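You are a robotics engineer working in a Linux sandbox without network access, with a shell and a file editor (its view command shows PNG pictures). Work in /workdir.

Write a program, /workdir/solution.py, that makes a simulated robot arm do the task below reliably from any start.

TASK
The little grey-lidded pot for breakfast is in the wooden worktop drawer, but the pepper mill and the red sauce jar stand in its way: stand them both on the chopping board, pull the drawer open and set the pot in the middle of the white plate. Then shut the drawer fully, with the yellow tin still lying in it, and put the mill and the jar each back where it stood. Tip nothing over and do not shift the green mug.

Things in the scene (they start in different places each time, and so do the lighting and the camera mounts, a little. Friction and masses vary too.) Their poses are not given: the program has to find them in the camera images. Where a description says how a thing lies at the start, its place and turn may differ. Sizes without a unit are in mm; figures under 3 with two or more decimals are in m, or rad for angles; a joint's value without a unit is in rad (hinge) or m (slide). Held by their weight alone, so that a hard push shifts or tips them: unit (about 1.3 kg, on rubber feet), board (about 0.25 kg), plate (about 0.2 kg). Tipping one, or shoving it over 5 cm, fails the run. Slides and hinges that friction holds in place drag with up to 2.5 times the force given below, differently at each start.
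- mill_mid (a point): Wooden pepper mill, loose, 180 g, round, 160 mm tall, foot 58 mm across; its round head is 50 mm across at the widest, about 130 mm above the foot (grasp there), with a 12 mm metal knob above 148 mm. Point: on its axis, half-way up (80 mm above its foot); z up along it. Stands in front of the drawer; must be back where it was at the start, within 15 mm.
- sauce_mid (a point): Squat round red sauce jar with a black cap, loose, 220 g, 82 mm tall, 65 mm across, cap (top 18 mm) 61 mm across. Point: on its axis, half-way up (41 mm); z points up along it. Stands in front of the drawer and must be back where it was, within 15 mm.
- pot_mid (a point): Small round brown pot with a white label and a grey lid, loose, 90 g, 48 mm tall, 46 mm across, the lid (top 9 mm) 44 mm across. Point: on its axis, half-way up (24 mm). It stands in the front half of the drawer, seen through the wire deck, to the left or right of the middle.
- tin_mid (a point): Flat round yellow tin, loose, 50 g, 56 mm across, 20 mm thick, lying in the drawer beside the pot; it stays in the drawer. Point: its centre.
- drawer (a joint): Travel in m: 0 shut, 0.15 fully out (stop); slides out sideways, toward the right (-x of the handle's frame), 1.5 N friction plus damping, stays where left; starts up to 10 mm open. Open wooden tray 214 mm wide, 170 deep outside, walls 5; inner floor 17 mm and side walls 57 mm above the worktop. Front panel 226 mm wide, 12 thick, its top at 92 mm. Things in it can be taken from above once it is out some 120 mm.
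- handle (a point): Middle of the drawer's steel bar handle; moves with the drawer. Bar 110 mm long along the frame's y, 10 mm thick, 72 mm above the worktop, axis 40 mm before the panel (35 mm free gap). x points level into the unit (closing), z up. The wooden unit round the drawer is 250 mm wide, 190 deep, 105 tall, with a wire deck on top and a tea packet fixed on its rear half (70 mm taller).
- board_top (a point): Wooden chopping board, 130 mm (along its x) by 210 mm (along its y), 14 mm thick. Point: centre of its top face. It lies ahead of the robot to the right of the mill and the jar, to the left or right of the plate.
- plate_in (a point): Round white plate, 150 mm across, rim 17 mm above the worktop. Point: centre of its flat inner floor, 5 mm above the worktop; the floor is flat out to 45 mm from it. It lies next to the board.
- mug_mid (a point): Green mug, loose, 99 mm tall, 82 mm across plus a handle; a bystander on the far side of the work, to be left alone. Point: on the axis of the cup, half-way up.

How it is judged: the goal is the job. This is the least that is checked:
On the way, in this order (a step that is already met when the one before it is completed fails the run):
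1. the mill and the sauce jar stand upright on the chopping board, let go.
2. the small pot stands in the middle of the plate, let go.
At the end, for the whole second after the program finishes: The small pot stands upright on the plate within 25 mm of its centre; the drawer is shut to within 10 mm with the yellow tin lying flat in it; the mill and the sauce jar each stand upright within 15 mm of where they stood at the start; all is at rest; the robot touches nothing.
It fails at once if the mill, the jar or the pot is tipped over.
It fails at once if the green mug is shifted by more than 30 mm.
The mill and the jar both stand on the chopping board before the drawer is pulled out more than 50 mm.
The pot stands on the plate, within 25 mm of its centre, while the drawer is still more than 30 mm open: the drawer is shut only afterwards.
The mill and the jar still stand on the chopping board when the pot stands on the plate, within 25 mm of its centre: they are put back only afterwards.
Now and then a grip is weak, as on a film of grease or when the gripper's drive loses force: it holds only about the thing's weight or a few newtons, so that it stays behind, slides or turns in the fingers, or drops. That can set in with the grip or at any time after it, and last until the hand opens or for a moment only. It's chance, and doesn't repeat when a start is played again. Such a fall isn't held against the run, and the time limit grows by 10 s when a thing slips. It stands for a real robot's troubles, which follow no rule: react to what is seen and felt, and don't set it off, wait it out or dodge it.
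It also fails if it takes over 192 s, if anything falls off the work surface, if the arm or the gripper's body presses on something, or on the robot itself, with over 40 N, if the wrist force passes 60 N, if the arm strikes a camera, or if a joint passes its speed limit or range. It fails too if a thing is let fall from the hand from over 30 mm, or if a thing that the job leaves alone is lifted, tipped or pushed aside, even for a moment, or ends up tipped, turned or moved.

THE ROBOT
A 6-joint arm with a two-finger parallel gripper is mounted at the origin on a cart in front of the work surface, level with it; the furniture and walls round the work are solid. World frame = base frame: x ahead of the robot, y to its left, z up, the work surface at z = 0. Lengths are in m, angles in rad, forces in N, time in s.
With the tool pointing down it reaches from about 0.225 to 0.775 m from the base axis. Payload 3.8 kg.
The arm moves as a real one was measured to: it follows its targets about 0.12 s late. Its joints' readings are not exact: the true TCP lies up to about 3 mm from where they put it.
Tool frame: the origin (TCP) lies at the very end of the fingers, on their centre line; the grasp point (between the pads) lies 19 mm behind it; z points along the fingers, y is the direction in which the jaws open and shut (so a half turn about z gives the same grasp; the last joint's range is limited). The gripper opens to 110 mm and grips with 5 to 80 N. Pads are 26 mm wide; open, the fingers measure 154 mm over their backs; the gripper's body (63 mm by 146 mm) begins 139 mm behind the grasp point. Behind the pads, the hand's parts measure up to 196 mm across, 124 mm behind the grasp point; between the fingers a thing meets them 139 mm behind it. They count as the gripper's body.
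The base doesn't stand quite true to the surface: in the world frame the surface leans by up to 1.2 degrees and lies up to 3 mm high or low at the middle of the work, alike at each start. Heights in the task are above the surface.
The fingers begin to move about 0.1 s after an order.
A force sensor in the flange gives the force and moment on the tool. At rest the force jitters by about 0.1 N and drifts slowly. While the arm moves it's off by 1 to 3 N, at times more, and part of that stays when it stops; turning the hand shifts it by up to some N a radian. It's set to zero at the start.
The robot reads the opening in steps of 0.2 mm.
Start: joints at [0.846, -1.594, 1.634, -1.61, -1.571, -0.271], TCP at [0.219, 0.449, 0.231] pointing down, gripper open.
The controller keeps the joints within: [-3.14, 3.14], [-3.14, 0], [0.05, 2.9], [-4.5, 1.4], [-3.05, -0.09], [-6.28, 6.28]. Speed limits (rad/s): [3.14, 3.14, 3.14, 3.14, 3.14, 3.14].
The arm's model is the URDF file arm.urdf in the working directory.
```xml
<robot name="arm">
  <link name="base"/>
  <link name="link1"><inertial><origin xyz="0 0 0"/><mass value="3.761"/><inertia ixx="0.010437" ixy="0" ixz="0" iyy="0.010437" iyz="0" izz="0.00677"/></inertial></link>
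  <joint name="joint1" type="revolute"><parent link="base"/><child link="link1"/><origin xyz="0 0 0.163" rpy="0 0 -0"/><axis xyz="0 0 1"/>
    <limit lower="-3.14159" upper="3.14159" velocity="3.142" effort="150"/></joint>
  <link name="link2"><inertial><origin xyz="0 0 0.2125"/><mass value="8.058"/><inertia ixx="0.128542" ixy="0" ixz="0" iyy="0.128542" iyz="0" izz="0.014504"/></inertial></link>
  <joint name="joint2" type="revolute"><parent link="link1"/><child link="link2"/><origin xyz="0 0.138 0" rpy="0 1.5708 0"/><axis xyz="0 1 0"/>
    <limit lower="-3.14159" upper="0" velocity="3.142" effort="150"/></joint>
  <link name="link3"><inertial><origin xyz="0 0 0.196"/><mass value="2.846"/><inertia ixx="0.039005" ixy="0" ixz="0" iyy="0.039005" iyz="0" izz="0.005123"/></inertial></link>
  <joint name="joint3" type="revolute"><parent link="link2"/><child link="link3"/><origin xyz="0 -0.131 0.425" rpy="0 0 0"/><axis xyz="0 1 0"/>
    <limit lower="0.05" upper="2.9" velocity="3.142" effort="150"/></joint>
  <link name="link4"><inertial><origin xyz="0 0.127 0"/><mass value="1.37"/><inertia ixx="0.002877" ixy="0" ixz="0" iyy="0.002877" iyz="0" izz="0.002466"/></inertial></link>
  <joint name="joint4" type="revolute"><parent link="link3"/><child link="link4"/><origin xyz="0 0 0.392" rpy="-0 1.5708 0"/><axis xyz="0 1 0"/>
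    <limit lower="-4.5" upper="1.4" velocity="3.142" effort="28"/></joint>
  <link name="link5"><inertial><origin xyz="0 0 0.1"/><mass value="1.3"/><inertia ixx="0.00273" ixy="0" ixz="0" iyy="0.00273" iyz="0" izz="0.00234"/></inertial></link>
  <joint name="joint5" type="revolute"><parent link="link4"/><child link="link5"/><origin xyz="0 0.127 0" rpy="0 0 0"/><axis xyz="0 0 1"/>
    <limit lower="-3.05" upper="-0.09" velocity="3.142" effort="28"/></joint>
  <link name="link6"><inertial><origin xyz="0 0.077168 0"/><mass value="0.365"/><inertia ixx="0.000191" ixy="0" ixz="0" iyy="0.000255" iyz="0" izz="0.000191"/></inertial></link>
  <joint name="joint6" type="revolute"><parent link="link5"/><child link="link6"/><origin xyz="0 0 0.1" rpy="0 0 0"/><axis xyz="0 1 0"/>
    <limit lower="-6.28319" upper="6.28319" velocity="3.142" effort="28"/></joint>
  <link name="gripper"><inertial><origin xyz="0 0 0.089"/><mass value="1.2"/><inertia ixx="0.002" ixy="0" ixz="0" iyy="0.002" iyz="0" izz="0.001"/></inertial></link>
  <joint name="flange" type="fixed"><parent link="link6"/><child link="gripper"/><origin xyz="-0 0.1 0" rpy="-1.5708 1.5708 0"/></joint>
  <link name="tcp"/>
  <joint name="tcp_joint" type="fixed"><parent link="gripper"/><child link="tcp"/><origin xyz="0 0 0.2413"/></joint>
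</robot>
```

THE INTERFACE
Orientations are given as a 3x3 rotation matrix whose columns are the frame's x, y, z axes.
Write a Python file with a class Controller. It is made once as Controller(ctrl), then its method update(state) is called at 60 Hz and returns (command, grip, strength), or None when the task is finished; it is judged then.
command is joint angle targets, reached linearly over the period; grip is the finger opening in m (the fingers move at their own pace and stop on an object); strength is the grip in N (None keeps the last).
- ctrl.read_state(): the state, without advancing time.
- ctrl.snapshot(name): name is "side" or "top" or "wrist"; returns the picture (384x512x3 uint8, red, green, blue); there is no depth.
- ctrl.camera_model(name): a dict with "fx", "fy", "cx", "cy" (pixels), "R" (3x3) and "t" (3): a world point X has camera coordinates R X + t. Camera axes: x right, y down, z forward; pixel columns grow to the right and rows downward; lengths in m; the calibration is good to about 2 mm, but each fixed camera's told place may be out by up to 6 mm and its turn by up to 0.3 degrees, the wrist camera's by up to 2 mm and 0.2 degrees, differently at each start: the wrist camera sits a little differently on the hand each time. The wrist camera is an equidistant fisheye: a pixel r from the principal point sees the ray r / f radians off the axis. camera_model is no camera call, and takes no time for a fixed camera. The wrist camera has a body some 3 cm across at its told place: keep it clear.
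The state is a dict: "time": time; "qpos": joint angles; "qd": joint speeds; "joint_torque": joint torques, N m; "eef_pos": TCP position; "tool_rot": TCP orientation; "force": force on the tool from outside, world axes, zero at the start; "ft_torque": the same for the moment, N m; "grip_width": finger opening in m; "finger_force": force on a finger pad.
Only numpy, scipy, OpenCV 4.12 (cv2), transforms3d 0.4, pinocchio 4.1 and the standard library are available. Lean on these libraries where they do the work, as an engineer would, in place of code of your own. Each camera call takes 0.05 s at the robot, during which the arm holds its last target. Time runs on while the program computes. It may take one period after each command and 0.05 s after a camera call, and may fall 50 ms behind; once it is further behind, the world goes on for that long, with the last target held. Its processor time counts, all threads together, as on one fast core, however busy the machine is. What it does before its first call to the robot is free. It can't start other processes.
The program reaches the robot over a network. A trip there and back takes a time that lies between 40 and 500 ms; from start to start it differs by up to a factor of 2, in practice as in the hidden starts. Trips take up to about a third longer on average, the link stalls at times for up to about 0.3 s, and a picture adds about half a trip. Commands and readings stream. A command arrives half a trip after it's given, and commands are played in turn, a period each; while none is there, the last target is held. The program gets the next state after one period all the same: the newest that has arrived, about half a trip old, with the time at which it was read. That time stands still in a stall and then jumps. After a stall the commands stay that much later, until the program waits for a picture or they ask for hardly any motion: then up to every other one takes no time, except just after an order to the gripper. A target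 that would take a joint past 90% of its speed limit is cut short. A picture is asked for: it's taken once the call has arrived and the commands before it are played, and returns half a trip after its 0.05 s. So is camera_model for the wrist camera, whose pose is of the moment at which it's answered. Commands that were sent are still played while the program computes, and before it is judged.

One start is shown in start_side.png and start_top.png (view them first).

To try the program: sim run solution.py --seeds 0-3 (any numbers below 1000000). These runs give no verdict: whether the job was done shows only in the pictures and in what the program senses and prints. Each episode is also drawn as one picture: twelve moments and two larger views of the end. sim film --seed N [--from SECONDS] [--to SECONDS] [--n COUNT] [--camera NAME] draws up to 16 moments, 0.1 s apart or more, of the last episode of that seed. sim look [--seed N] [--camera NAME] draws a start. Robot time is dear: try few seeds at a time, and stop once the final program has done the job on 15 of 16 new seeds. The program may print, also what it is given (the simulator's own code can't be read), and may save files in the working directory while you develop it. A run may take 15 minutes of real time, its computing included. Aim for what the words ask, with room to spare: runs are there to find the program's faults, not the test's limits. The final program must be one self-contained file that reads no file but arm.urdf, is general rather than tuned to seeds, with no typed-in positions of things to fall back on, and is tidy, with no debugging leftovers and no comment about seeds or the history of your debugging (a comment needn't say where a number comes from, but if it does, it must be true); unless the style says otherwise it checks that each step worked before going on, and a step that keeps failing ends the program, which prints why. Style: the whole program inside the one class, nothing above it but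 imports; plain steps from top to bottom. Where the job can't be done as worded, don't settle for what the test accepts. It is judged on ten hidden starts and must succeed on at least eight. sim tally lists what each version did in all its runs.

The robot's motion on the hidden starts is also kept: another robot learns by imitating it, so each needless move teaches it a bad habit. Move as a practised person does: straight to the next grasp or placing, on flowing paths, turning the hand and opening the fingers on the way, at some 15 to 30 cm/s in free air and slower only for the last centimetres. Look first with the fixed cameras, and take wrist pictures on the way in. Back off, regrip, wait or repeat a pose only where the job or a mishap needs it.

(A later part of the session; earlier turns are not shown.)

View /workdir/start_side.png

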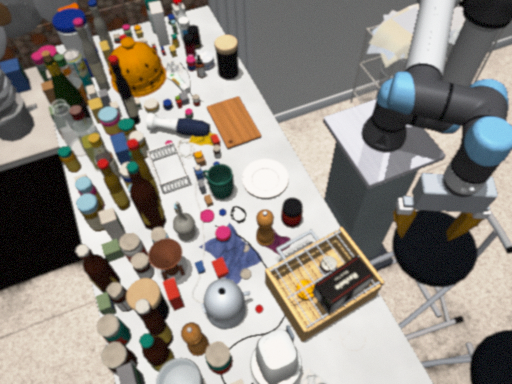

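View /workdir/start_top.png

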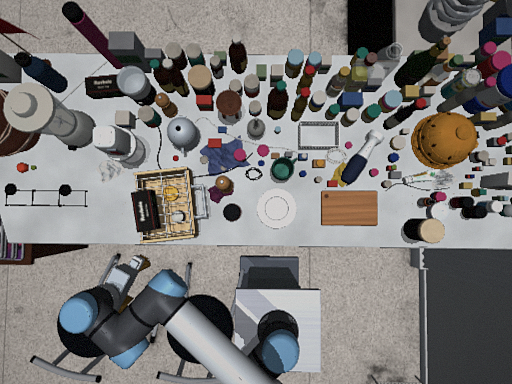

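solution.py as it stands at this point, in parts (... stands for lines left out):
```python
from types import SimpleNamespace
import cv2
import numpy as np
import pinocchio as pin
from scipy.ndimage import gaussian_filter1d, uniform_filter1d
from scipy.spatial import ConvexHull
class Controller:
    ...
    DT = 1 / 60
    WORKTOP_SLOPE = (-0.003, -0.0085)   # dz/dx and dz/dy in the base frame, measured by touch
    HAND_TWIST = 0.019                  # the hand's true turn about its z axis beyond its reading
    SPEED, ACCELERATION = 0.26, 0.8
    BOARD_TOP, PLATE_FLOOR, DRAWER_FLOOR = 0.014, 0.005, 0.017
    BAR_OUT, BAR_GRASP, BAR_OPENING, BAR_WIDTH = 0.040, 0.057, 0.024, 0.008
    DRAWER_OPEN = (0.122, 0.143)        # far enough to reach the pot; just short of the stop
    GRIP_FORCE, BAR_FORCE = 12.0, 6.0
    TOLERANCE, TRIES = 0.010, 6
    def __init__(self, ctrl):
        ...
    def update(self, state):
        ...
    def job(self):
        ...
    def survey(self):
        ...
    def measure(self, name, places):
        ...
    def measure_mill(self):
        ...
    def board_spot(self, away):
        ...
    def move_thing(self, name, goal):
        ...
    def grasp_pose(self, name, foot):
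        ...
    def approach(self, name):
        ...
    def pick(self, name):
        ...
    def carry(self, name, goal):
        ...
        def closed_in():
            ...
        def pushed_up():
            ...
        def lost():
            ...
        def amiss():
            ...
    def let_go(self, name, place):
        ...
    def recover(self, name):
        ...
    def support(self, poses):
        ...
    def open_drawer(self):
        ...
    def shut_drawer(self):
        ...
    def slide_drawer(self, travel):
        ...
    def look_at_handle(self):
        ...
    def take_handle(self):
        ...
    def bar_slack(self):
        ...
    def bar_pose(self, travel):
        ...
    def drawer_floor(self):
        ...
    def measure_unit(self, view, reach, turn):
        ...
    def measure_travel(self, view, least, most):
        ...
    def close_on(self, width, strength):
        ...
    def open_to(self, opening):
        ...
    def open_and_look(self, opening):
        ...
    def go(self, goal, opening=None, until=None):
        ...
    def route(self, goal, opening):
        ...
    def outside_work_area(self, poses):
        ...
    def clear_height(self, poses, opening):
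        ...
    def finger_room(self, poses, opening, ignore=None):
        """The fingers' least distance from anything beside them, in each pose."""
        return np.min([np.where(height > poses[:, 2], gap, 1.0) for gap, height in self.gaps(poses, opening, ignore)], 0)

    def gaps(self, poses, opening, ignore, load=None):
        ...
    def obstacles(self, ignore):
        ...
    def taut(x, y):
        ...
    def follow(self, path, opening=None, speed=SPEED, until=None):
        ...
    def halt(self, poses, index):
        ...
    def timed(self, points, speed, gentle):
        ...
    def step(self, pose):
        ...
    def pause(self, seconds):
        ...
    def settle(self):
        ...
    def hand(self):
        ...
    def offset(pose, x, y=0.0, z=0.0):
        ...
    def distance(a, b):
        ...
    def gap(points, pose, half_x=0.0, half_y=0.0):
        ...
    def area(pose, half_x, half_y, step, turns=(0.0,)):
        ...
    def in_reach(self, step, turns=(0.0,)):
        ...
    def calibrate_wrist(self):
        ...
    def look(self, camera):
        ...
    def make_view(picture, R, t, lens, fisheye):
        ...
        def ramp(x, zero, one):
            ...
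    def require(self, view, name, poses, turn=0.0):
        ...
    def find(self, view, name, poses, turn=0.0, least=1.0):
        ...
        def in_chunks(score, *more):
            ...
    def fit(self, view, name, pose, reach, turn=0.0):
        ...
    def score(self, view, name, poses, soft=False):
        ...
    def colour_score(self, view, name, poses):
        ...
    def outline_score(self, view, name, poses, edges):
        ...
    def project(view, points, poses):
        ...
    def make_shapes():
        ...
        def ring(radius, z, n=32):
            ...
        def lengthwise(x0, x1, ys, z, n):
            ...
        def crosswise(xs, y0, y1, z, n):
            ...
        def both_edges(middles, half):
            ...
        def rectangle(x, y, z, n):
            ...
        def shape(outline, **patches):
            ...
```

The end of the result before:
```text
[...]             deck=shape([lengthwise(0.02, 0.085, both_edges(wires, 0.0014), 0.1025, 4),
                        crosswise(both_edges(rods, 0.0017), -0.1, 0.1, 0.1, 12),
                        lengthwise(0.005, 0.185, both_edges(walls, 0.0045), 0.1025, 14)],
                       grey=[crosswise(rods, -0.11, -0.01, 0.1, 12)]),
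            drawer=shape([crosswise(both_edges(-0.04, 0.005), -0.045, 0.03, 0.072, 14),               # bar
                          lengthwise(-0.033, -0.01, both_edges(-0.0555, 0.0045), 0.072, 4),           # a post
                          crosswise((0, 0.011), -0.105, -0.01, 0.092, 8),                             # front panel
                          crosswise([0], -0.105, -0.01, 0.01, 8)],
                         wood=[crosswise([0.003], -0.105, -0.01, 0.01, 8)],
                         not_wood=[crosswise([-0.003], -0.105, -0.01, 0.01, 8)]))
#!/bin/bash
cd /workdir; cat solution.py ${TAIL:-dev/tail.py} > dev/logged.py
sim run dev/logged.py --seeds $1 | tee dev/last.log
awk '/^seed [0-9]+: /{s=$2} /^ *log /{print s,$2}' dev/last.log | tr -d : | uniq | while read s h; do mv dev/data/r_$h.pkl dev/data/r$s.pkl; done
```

```bash
cd /workdir; python3 - <<'E'
s=open('solution.py').read()
a="""        return np.min([np.where(height > poses[:, 2], gap, 1.0) for gap, height in self.gaps(poses, opening, ignore)], 0)
"""
b="""        beside = [np.where(height > poses[:, 2], gap, 1.0) for gap, height in self.gaps(poses, opening, ignore)]
        return np.min(beside, axis=0)
"""
assert a in s
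open('solution.py','w').write(s.replace(a,b))
E
awk 'length>120' solution.py | wc -l; sim run solution.py --seeds 100-103
```

```text
0
seed 100: ran (54.15 s, 0.23 s of it while the program computed)
  peaks (forces smoothed over 0.04 s; joint_speed as a share of its limit): {'wrist_N': 10.04, 'joint_speed': 0.59}
  printed:
    Done.
seed 101: ran (62.18 s, 0.49 s of it while the program computed)
  peaks (forces smoothed over 0.04 s; joint_speed as a share of its limit): {'wrist_N': 9.58, 'joint_speed': 0.59}
  printed:
    The pot may have slid in the fingers; feeling for the ground with it.
    The pot got away; looking for it.
    The pot may have slid in the fingers; feeling for the ground with it.
    The pot got away; looking for it.
    Done.
seed 102: ran (48.08 s, 0.36 s of it while the program computed)
  peaks (forces smoothed over 0.04 s; joint_speed as a share of its limit): {'wrist_N': 10.5, 'joint_speed': 0.59}
  printed:
    Done.
seed 103: ran (49.48 s, 0.35 s of it while the program computed)
  peaks (forces smoothed over 0.04 s; joint_speed as a share of its limit): {'wrist_N': 8.63, 'joint_speed': 0.58}
  printed:
    Done.
seed 100 drawn, picture: /workdir/pics/film_50_100.png
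seed 101 drawn, picture: /workdir/pics/film_50_101.png
seed 102 drawn, picture: /workdir/pics/film_50_102.png
seed 103 drawn, picture: /workdir/pics/film_50_103.png
4 run
```

View /workdir/pics/film_50_100.png

View /workdir/pics/film_50_101.png

View /workdir/pics/film_50_102.png

View /workdir/pics/film_50_103.png

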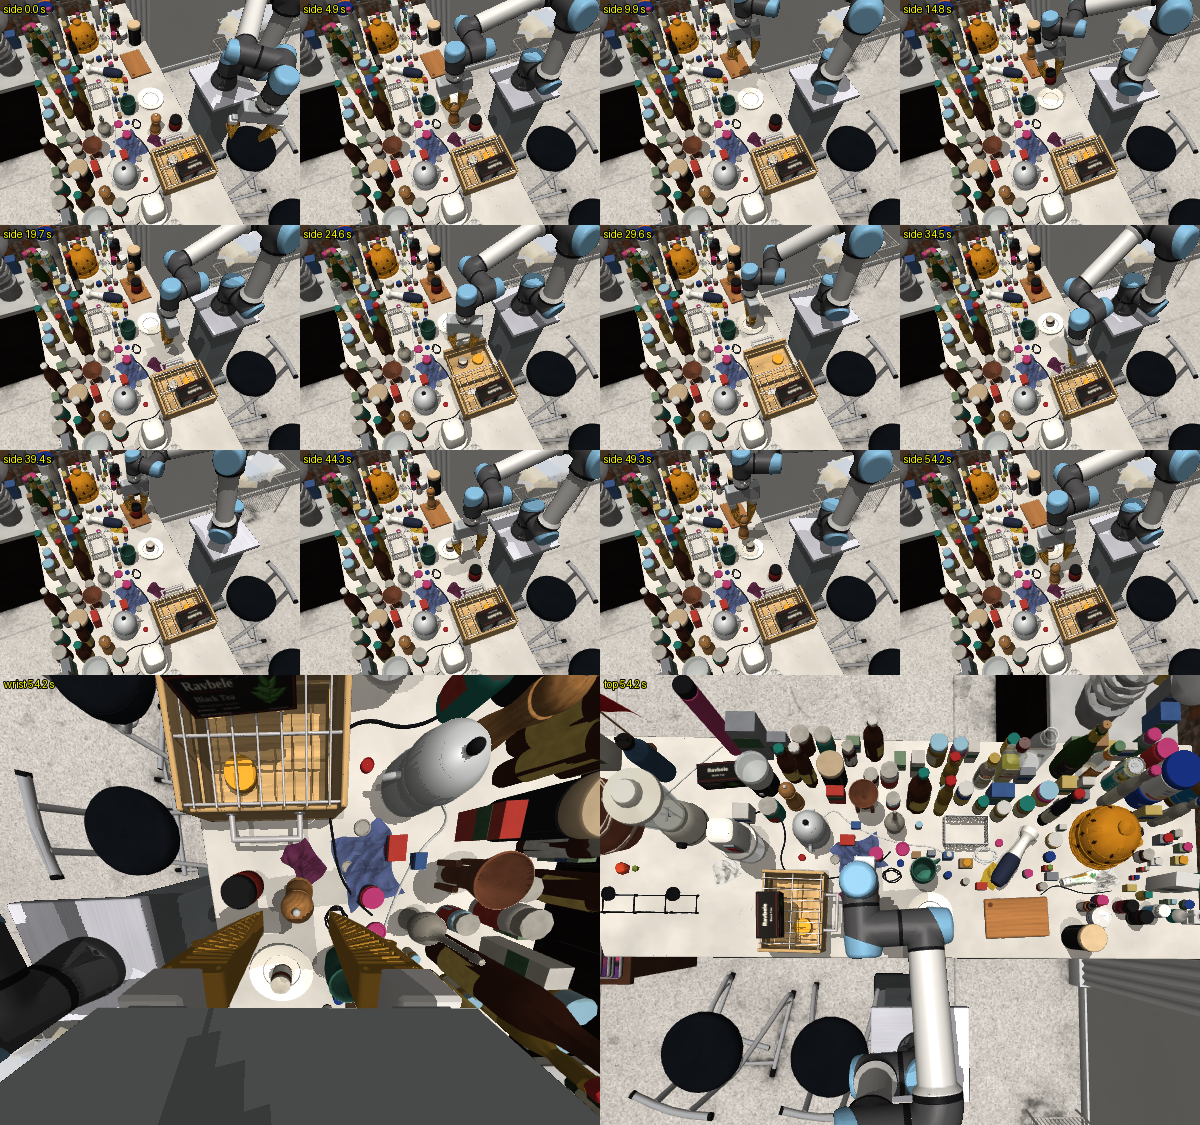

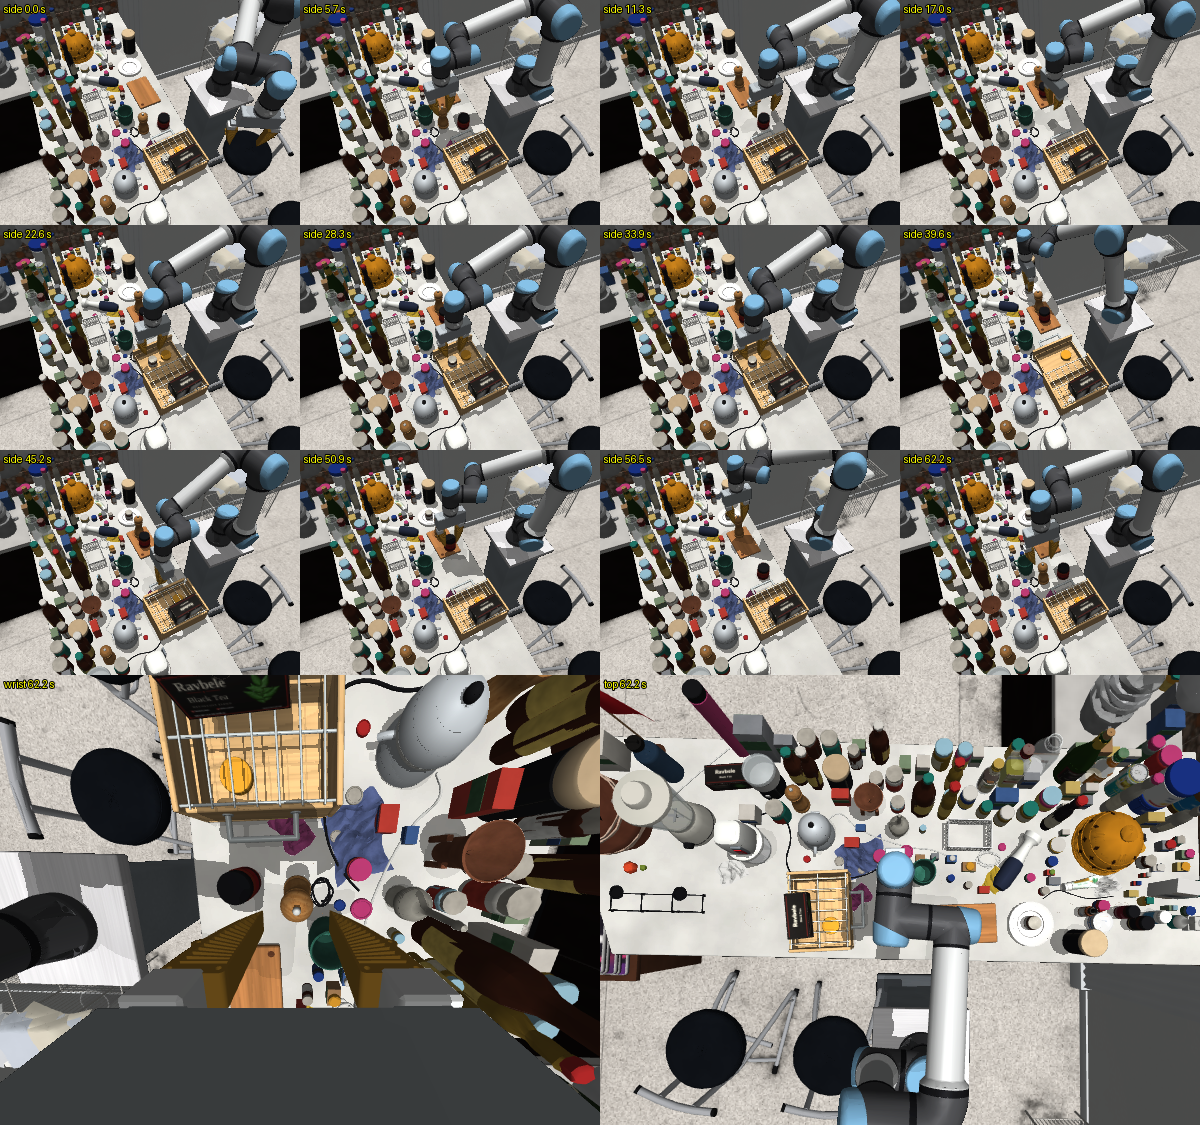

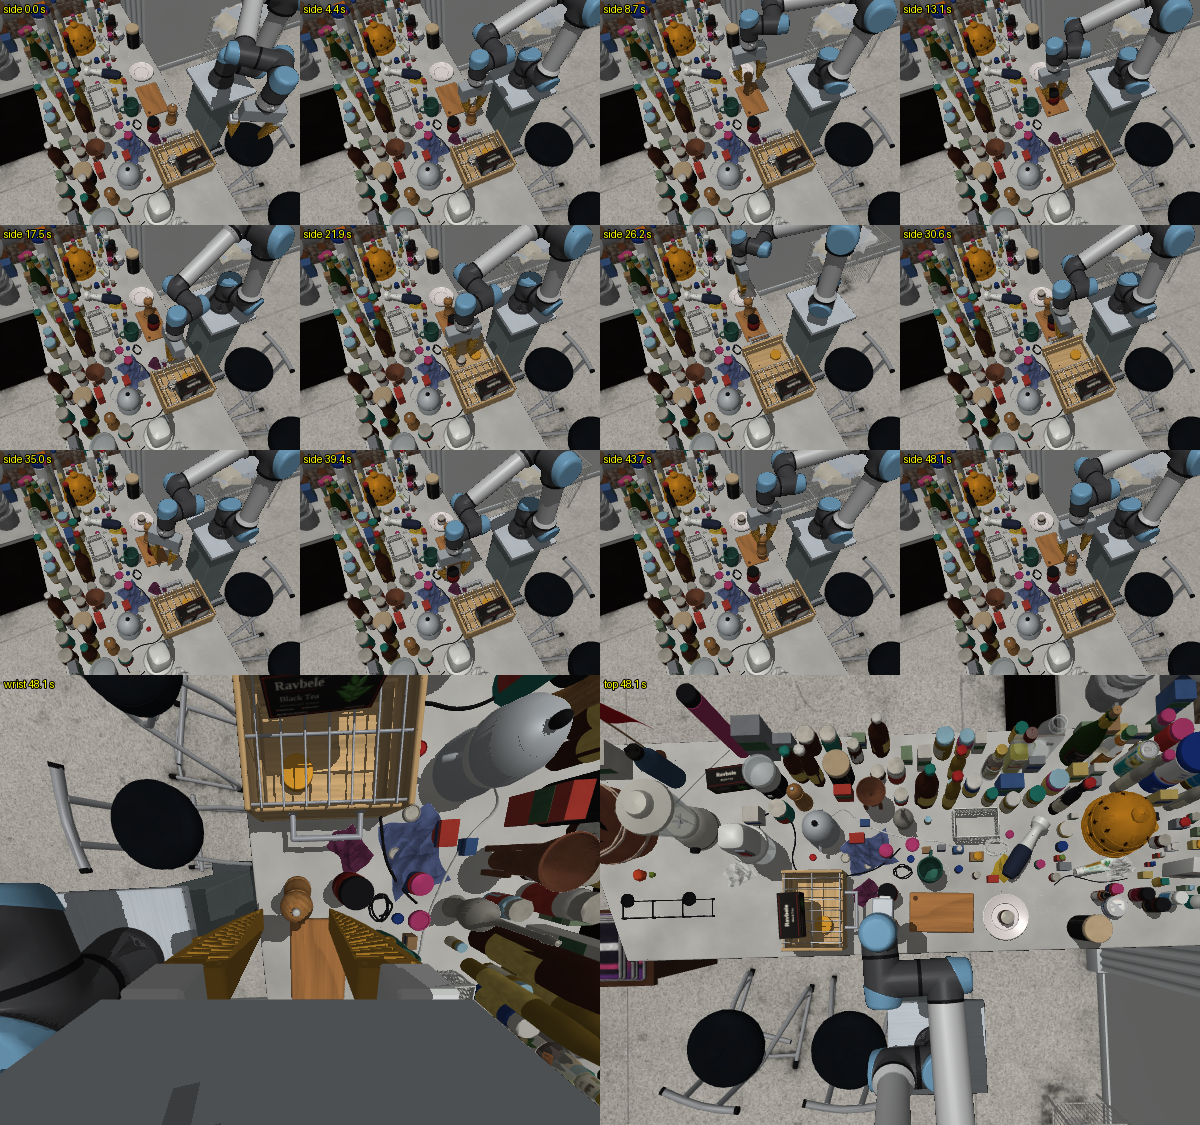

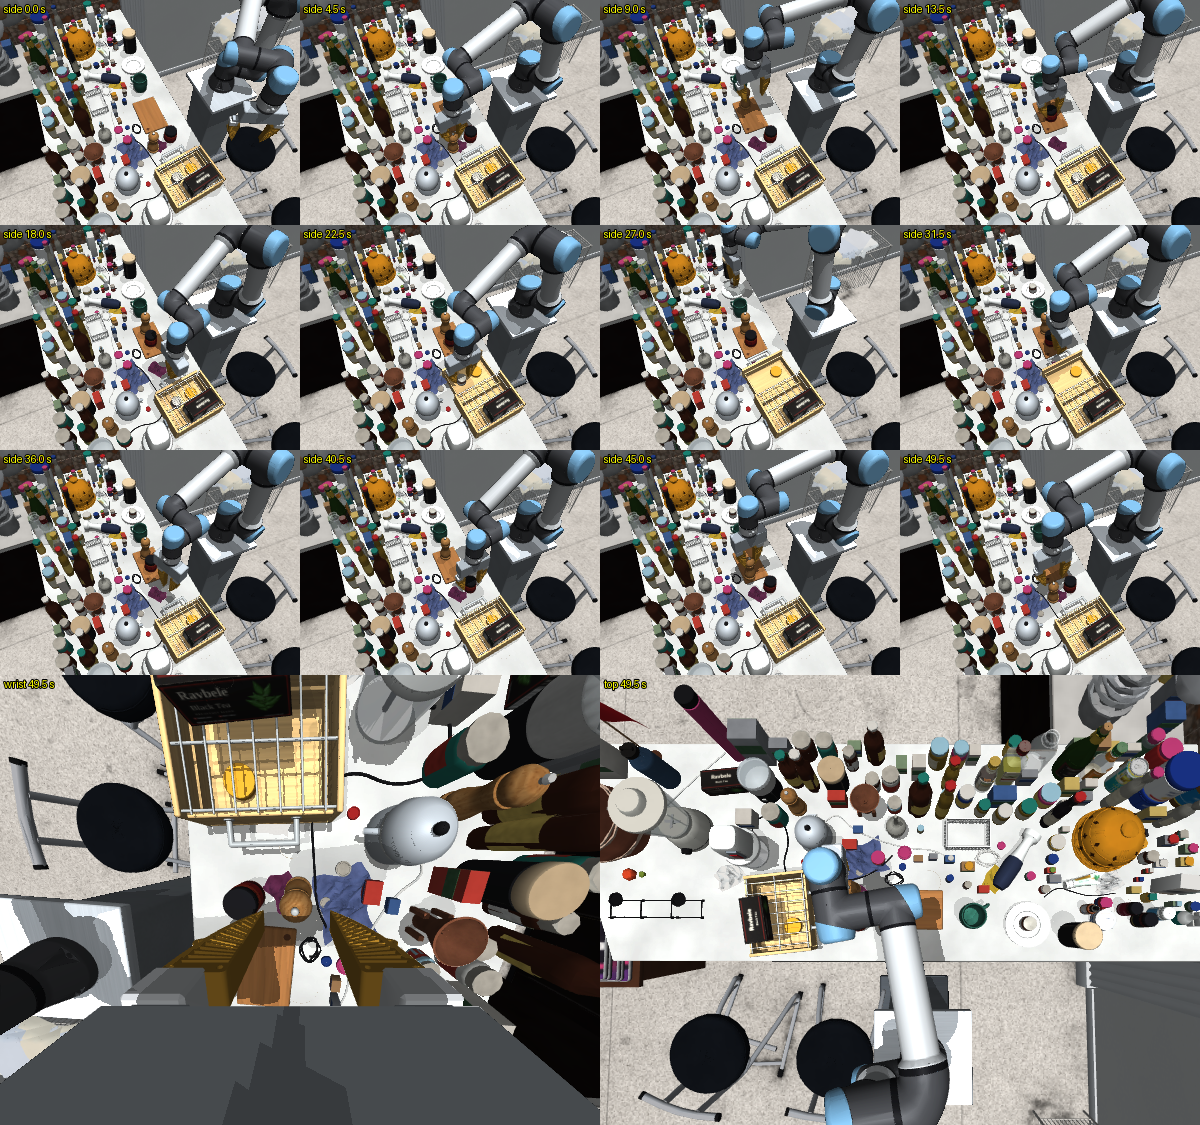

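```bash
cd /workdir; sim film --seed 101 --from 23 --to 36 --n 16 --camera wrist; sed -n 1,80p dev/show.py; ls dev/data | tr '\n' ' '
```

```text
picture: /workdir/pics/part_3_101.png
from u import *
import sys; sys.path.insert(0,'/workdir')
from solution import Controller as C
from types import SimpleNamespace as NS
def plot(name,series,t,H=220,Wd=1800,marks=()):
    ims=[]
    for ys in series:
        im=np.full((H,Wd,3),255,np.uint8); lo=min(y.min() for y in ys); hi=max(y.max() for y in ys)
        for y,c in zip(ys,[(255,0,0),(0,160,0),(0,0,255),(0,0,0)]):
            p=np.c_[(t-t[0])/(t[-1]-t[0])*Wd,(hi-y)/(hi-lo+1e-9)*(H-10)+5].astype(np.int32); cv2.polylines(im,[p],False,c,1)
        cv2.putText(im,f'{lo:.3f}..{hi:.3f}',(5,15),0,.5,(0,0,0)); im[-1]=0
        for k in range(int(t[0])+1,int(t[-1])+1):
            x=int((k-t[0])/(t[-1]-t[0])*Wd); cv2.putText(im,str(k),(x,H-3),0,.35,(0,0,0))
        ims.append(im)
    save(name,np.vstack(ims))
def get(s):
    log,pics,at=pickle.load(open(f'/workdir/dev/data/r{s}.pkl','rb'))
    return NS(log=log,pics=pics,at=at,t=np.array([l[0]['time'] for l in log]),P=np.array([l[3] for l in log]),T=np.array([l[1] for l in log]),F=np.array([l[0]['force'] for l in log]),
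      M=np.array([l[0]['ft_torque'] for l in log]),W=np.array([l[0]['grip_width'] for l in log]),FF=np.array([l[0]['finger_force'] for l in log]),G=np.array([l[2] for l in log]),N=[l[4] for l in log],cpu=np.array([l[5] for l in log]))
if __name__=='__main__':
    r=get(sys.argv[1]); S=C.make_shapes()
    k=np.ones(len(r.t),bool)
    if len(sys.argv)>2: k=(r.t>float(sys.argv[2]))&(r.t<float(sys.argv[3]))
    v=np.r_[0,np.linalg.norm(np.diff(r.T[:,:3],axis=0),axis=1)*60]
    plot('p.png',[r.P[k,:2].T,[r.P[k,2]],[v[k]],r.F[k].T,[r.W[k],r.G[k]],[r.FF[k]]],r.t[k],H=200)
    l=[]
    for p in r.pics:
        im=p['img'].copy(); best={}
        for n,q,e in p['fits']:
            if n not in best or e>best[n][1]: best[n]=(q,e)
        o=f"{p['time']:.1f} lag {np.linalg.norm((p['hand']-p['target'])[:3])*1e3:.1f}"
        for n,(q,e) in best.items():
            u_,v_=C.project(NS(R=p['R'],t=p['t'],lens=p['lens'],fisheye=p['fish']),S[n].outline[:,:3],q[None])
            for a,b in zip(u_[0],v_[0]): cv2.circle(im,(int(a+.5),int(b+.5)),0,(255,0,0) if n!='drawer' else (0,0,255),-1)
            o+=f' | {n} {q[0]*1e3:.1f} {q[1]*1e3:.1f} {q[2]*1e3:.0f} {np.degrees(q[3]):.1f} q{e:.3f}'
        print(o); cv2.putText(im,f"{p['time']:.1f}",(5,20),0,.7,(255,0,0),2); l.append(im)
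    save('w.png',tile(l,4))
    print('cpu',[(round(r.t[i],1),round(r.cpu[i],3)) for i in np.where(r.cpu>.016)[0]])
ex.pkl r0.pkl r1.pkl r10.pkl r11.pkl r12.pkl r13.pkl r14.pkl r15.pkl r16.pkl r17.pkl r18.pkl r2.pkl r3.pkl r4.pkl r5.pkl r6.pkl r7.pkl r8.pkl r9.pkl s0.pkl s1.pkl s10.pkl s11.pkl s12.pkl s13.pkl s14.pkl s15.pkl s16.pkl s17.pkl s18.pkl s19.pkl s2.pkl s3.pkl s4.pkl s5.pkl s6.pkl s7.pkl s8.pkl s9.pkl
```

View /workdir/pics/part_3_101.png

```bash
cd /workdir/dev; python3 show.py 17 22 40 >/dev/null
```

View /workdir/dev/p.png

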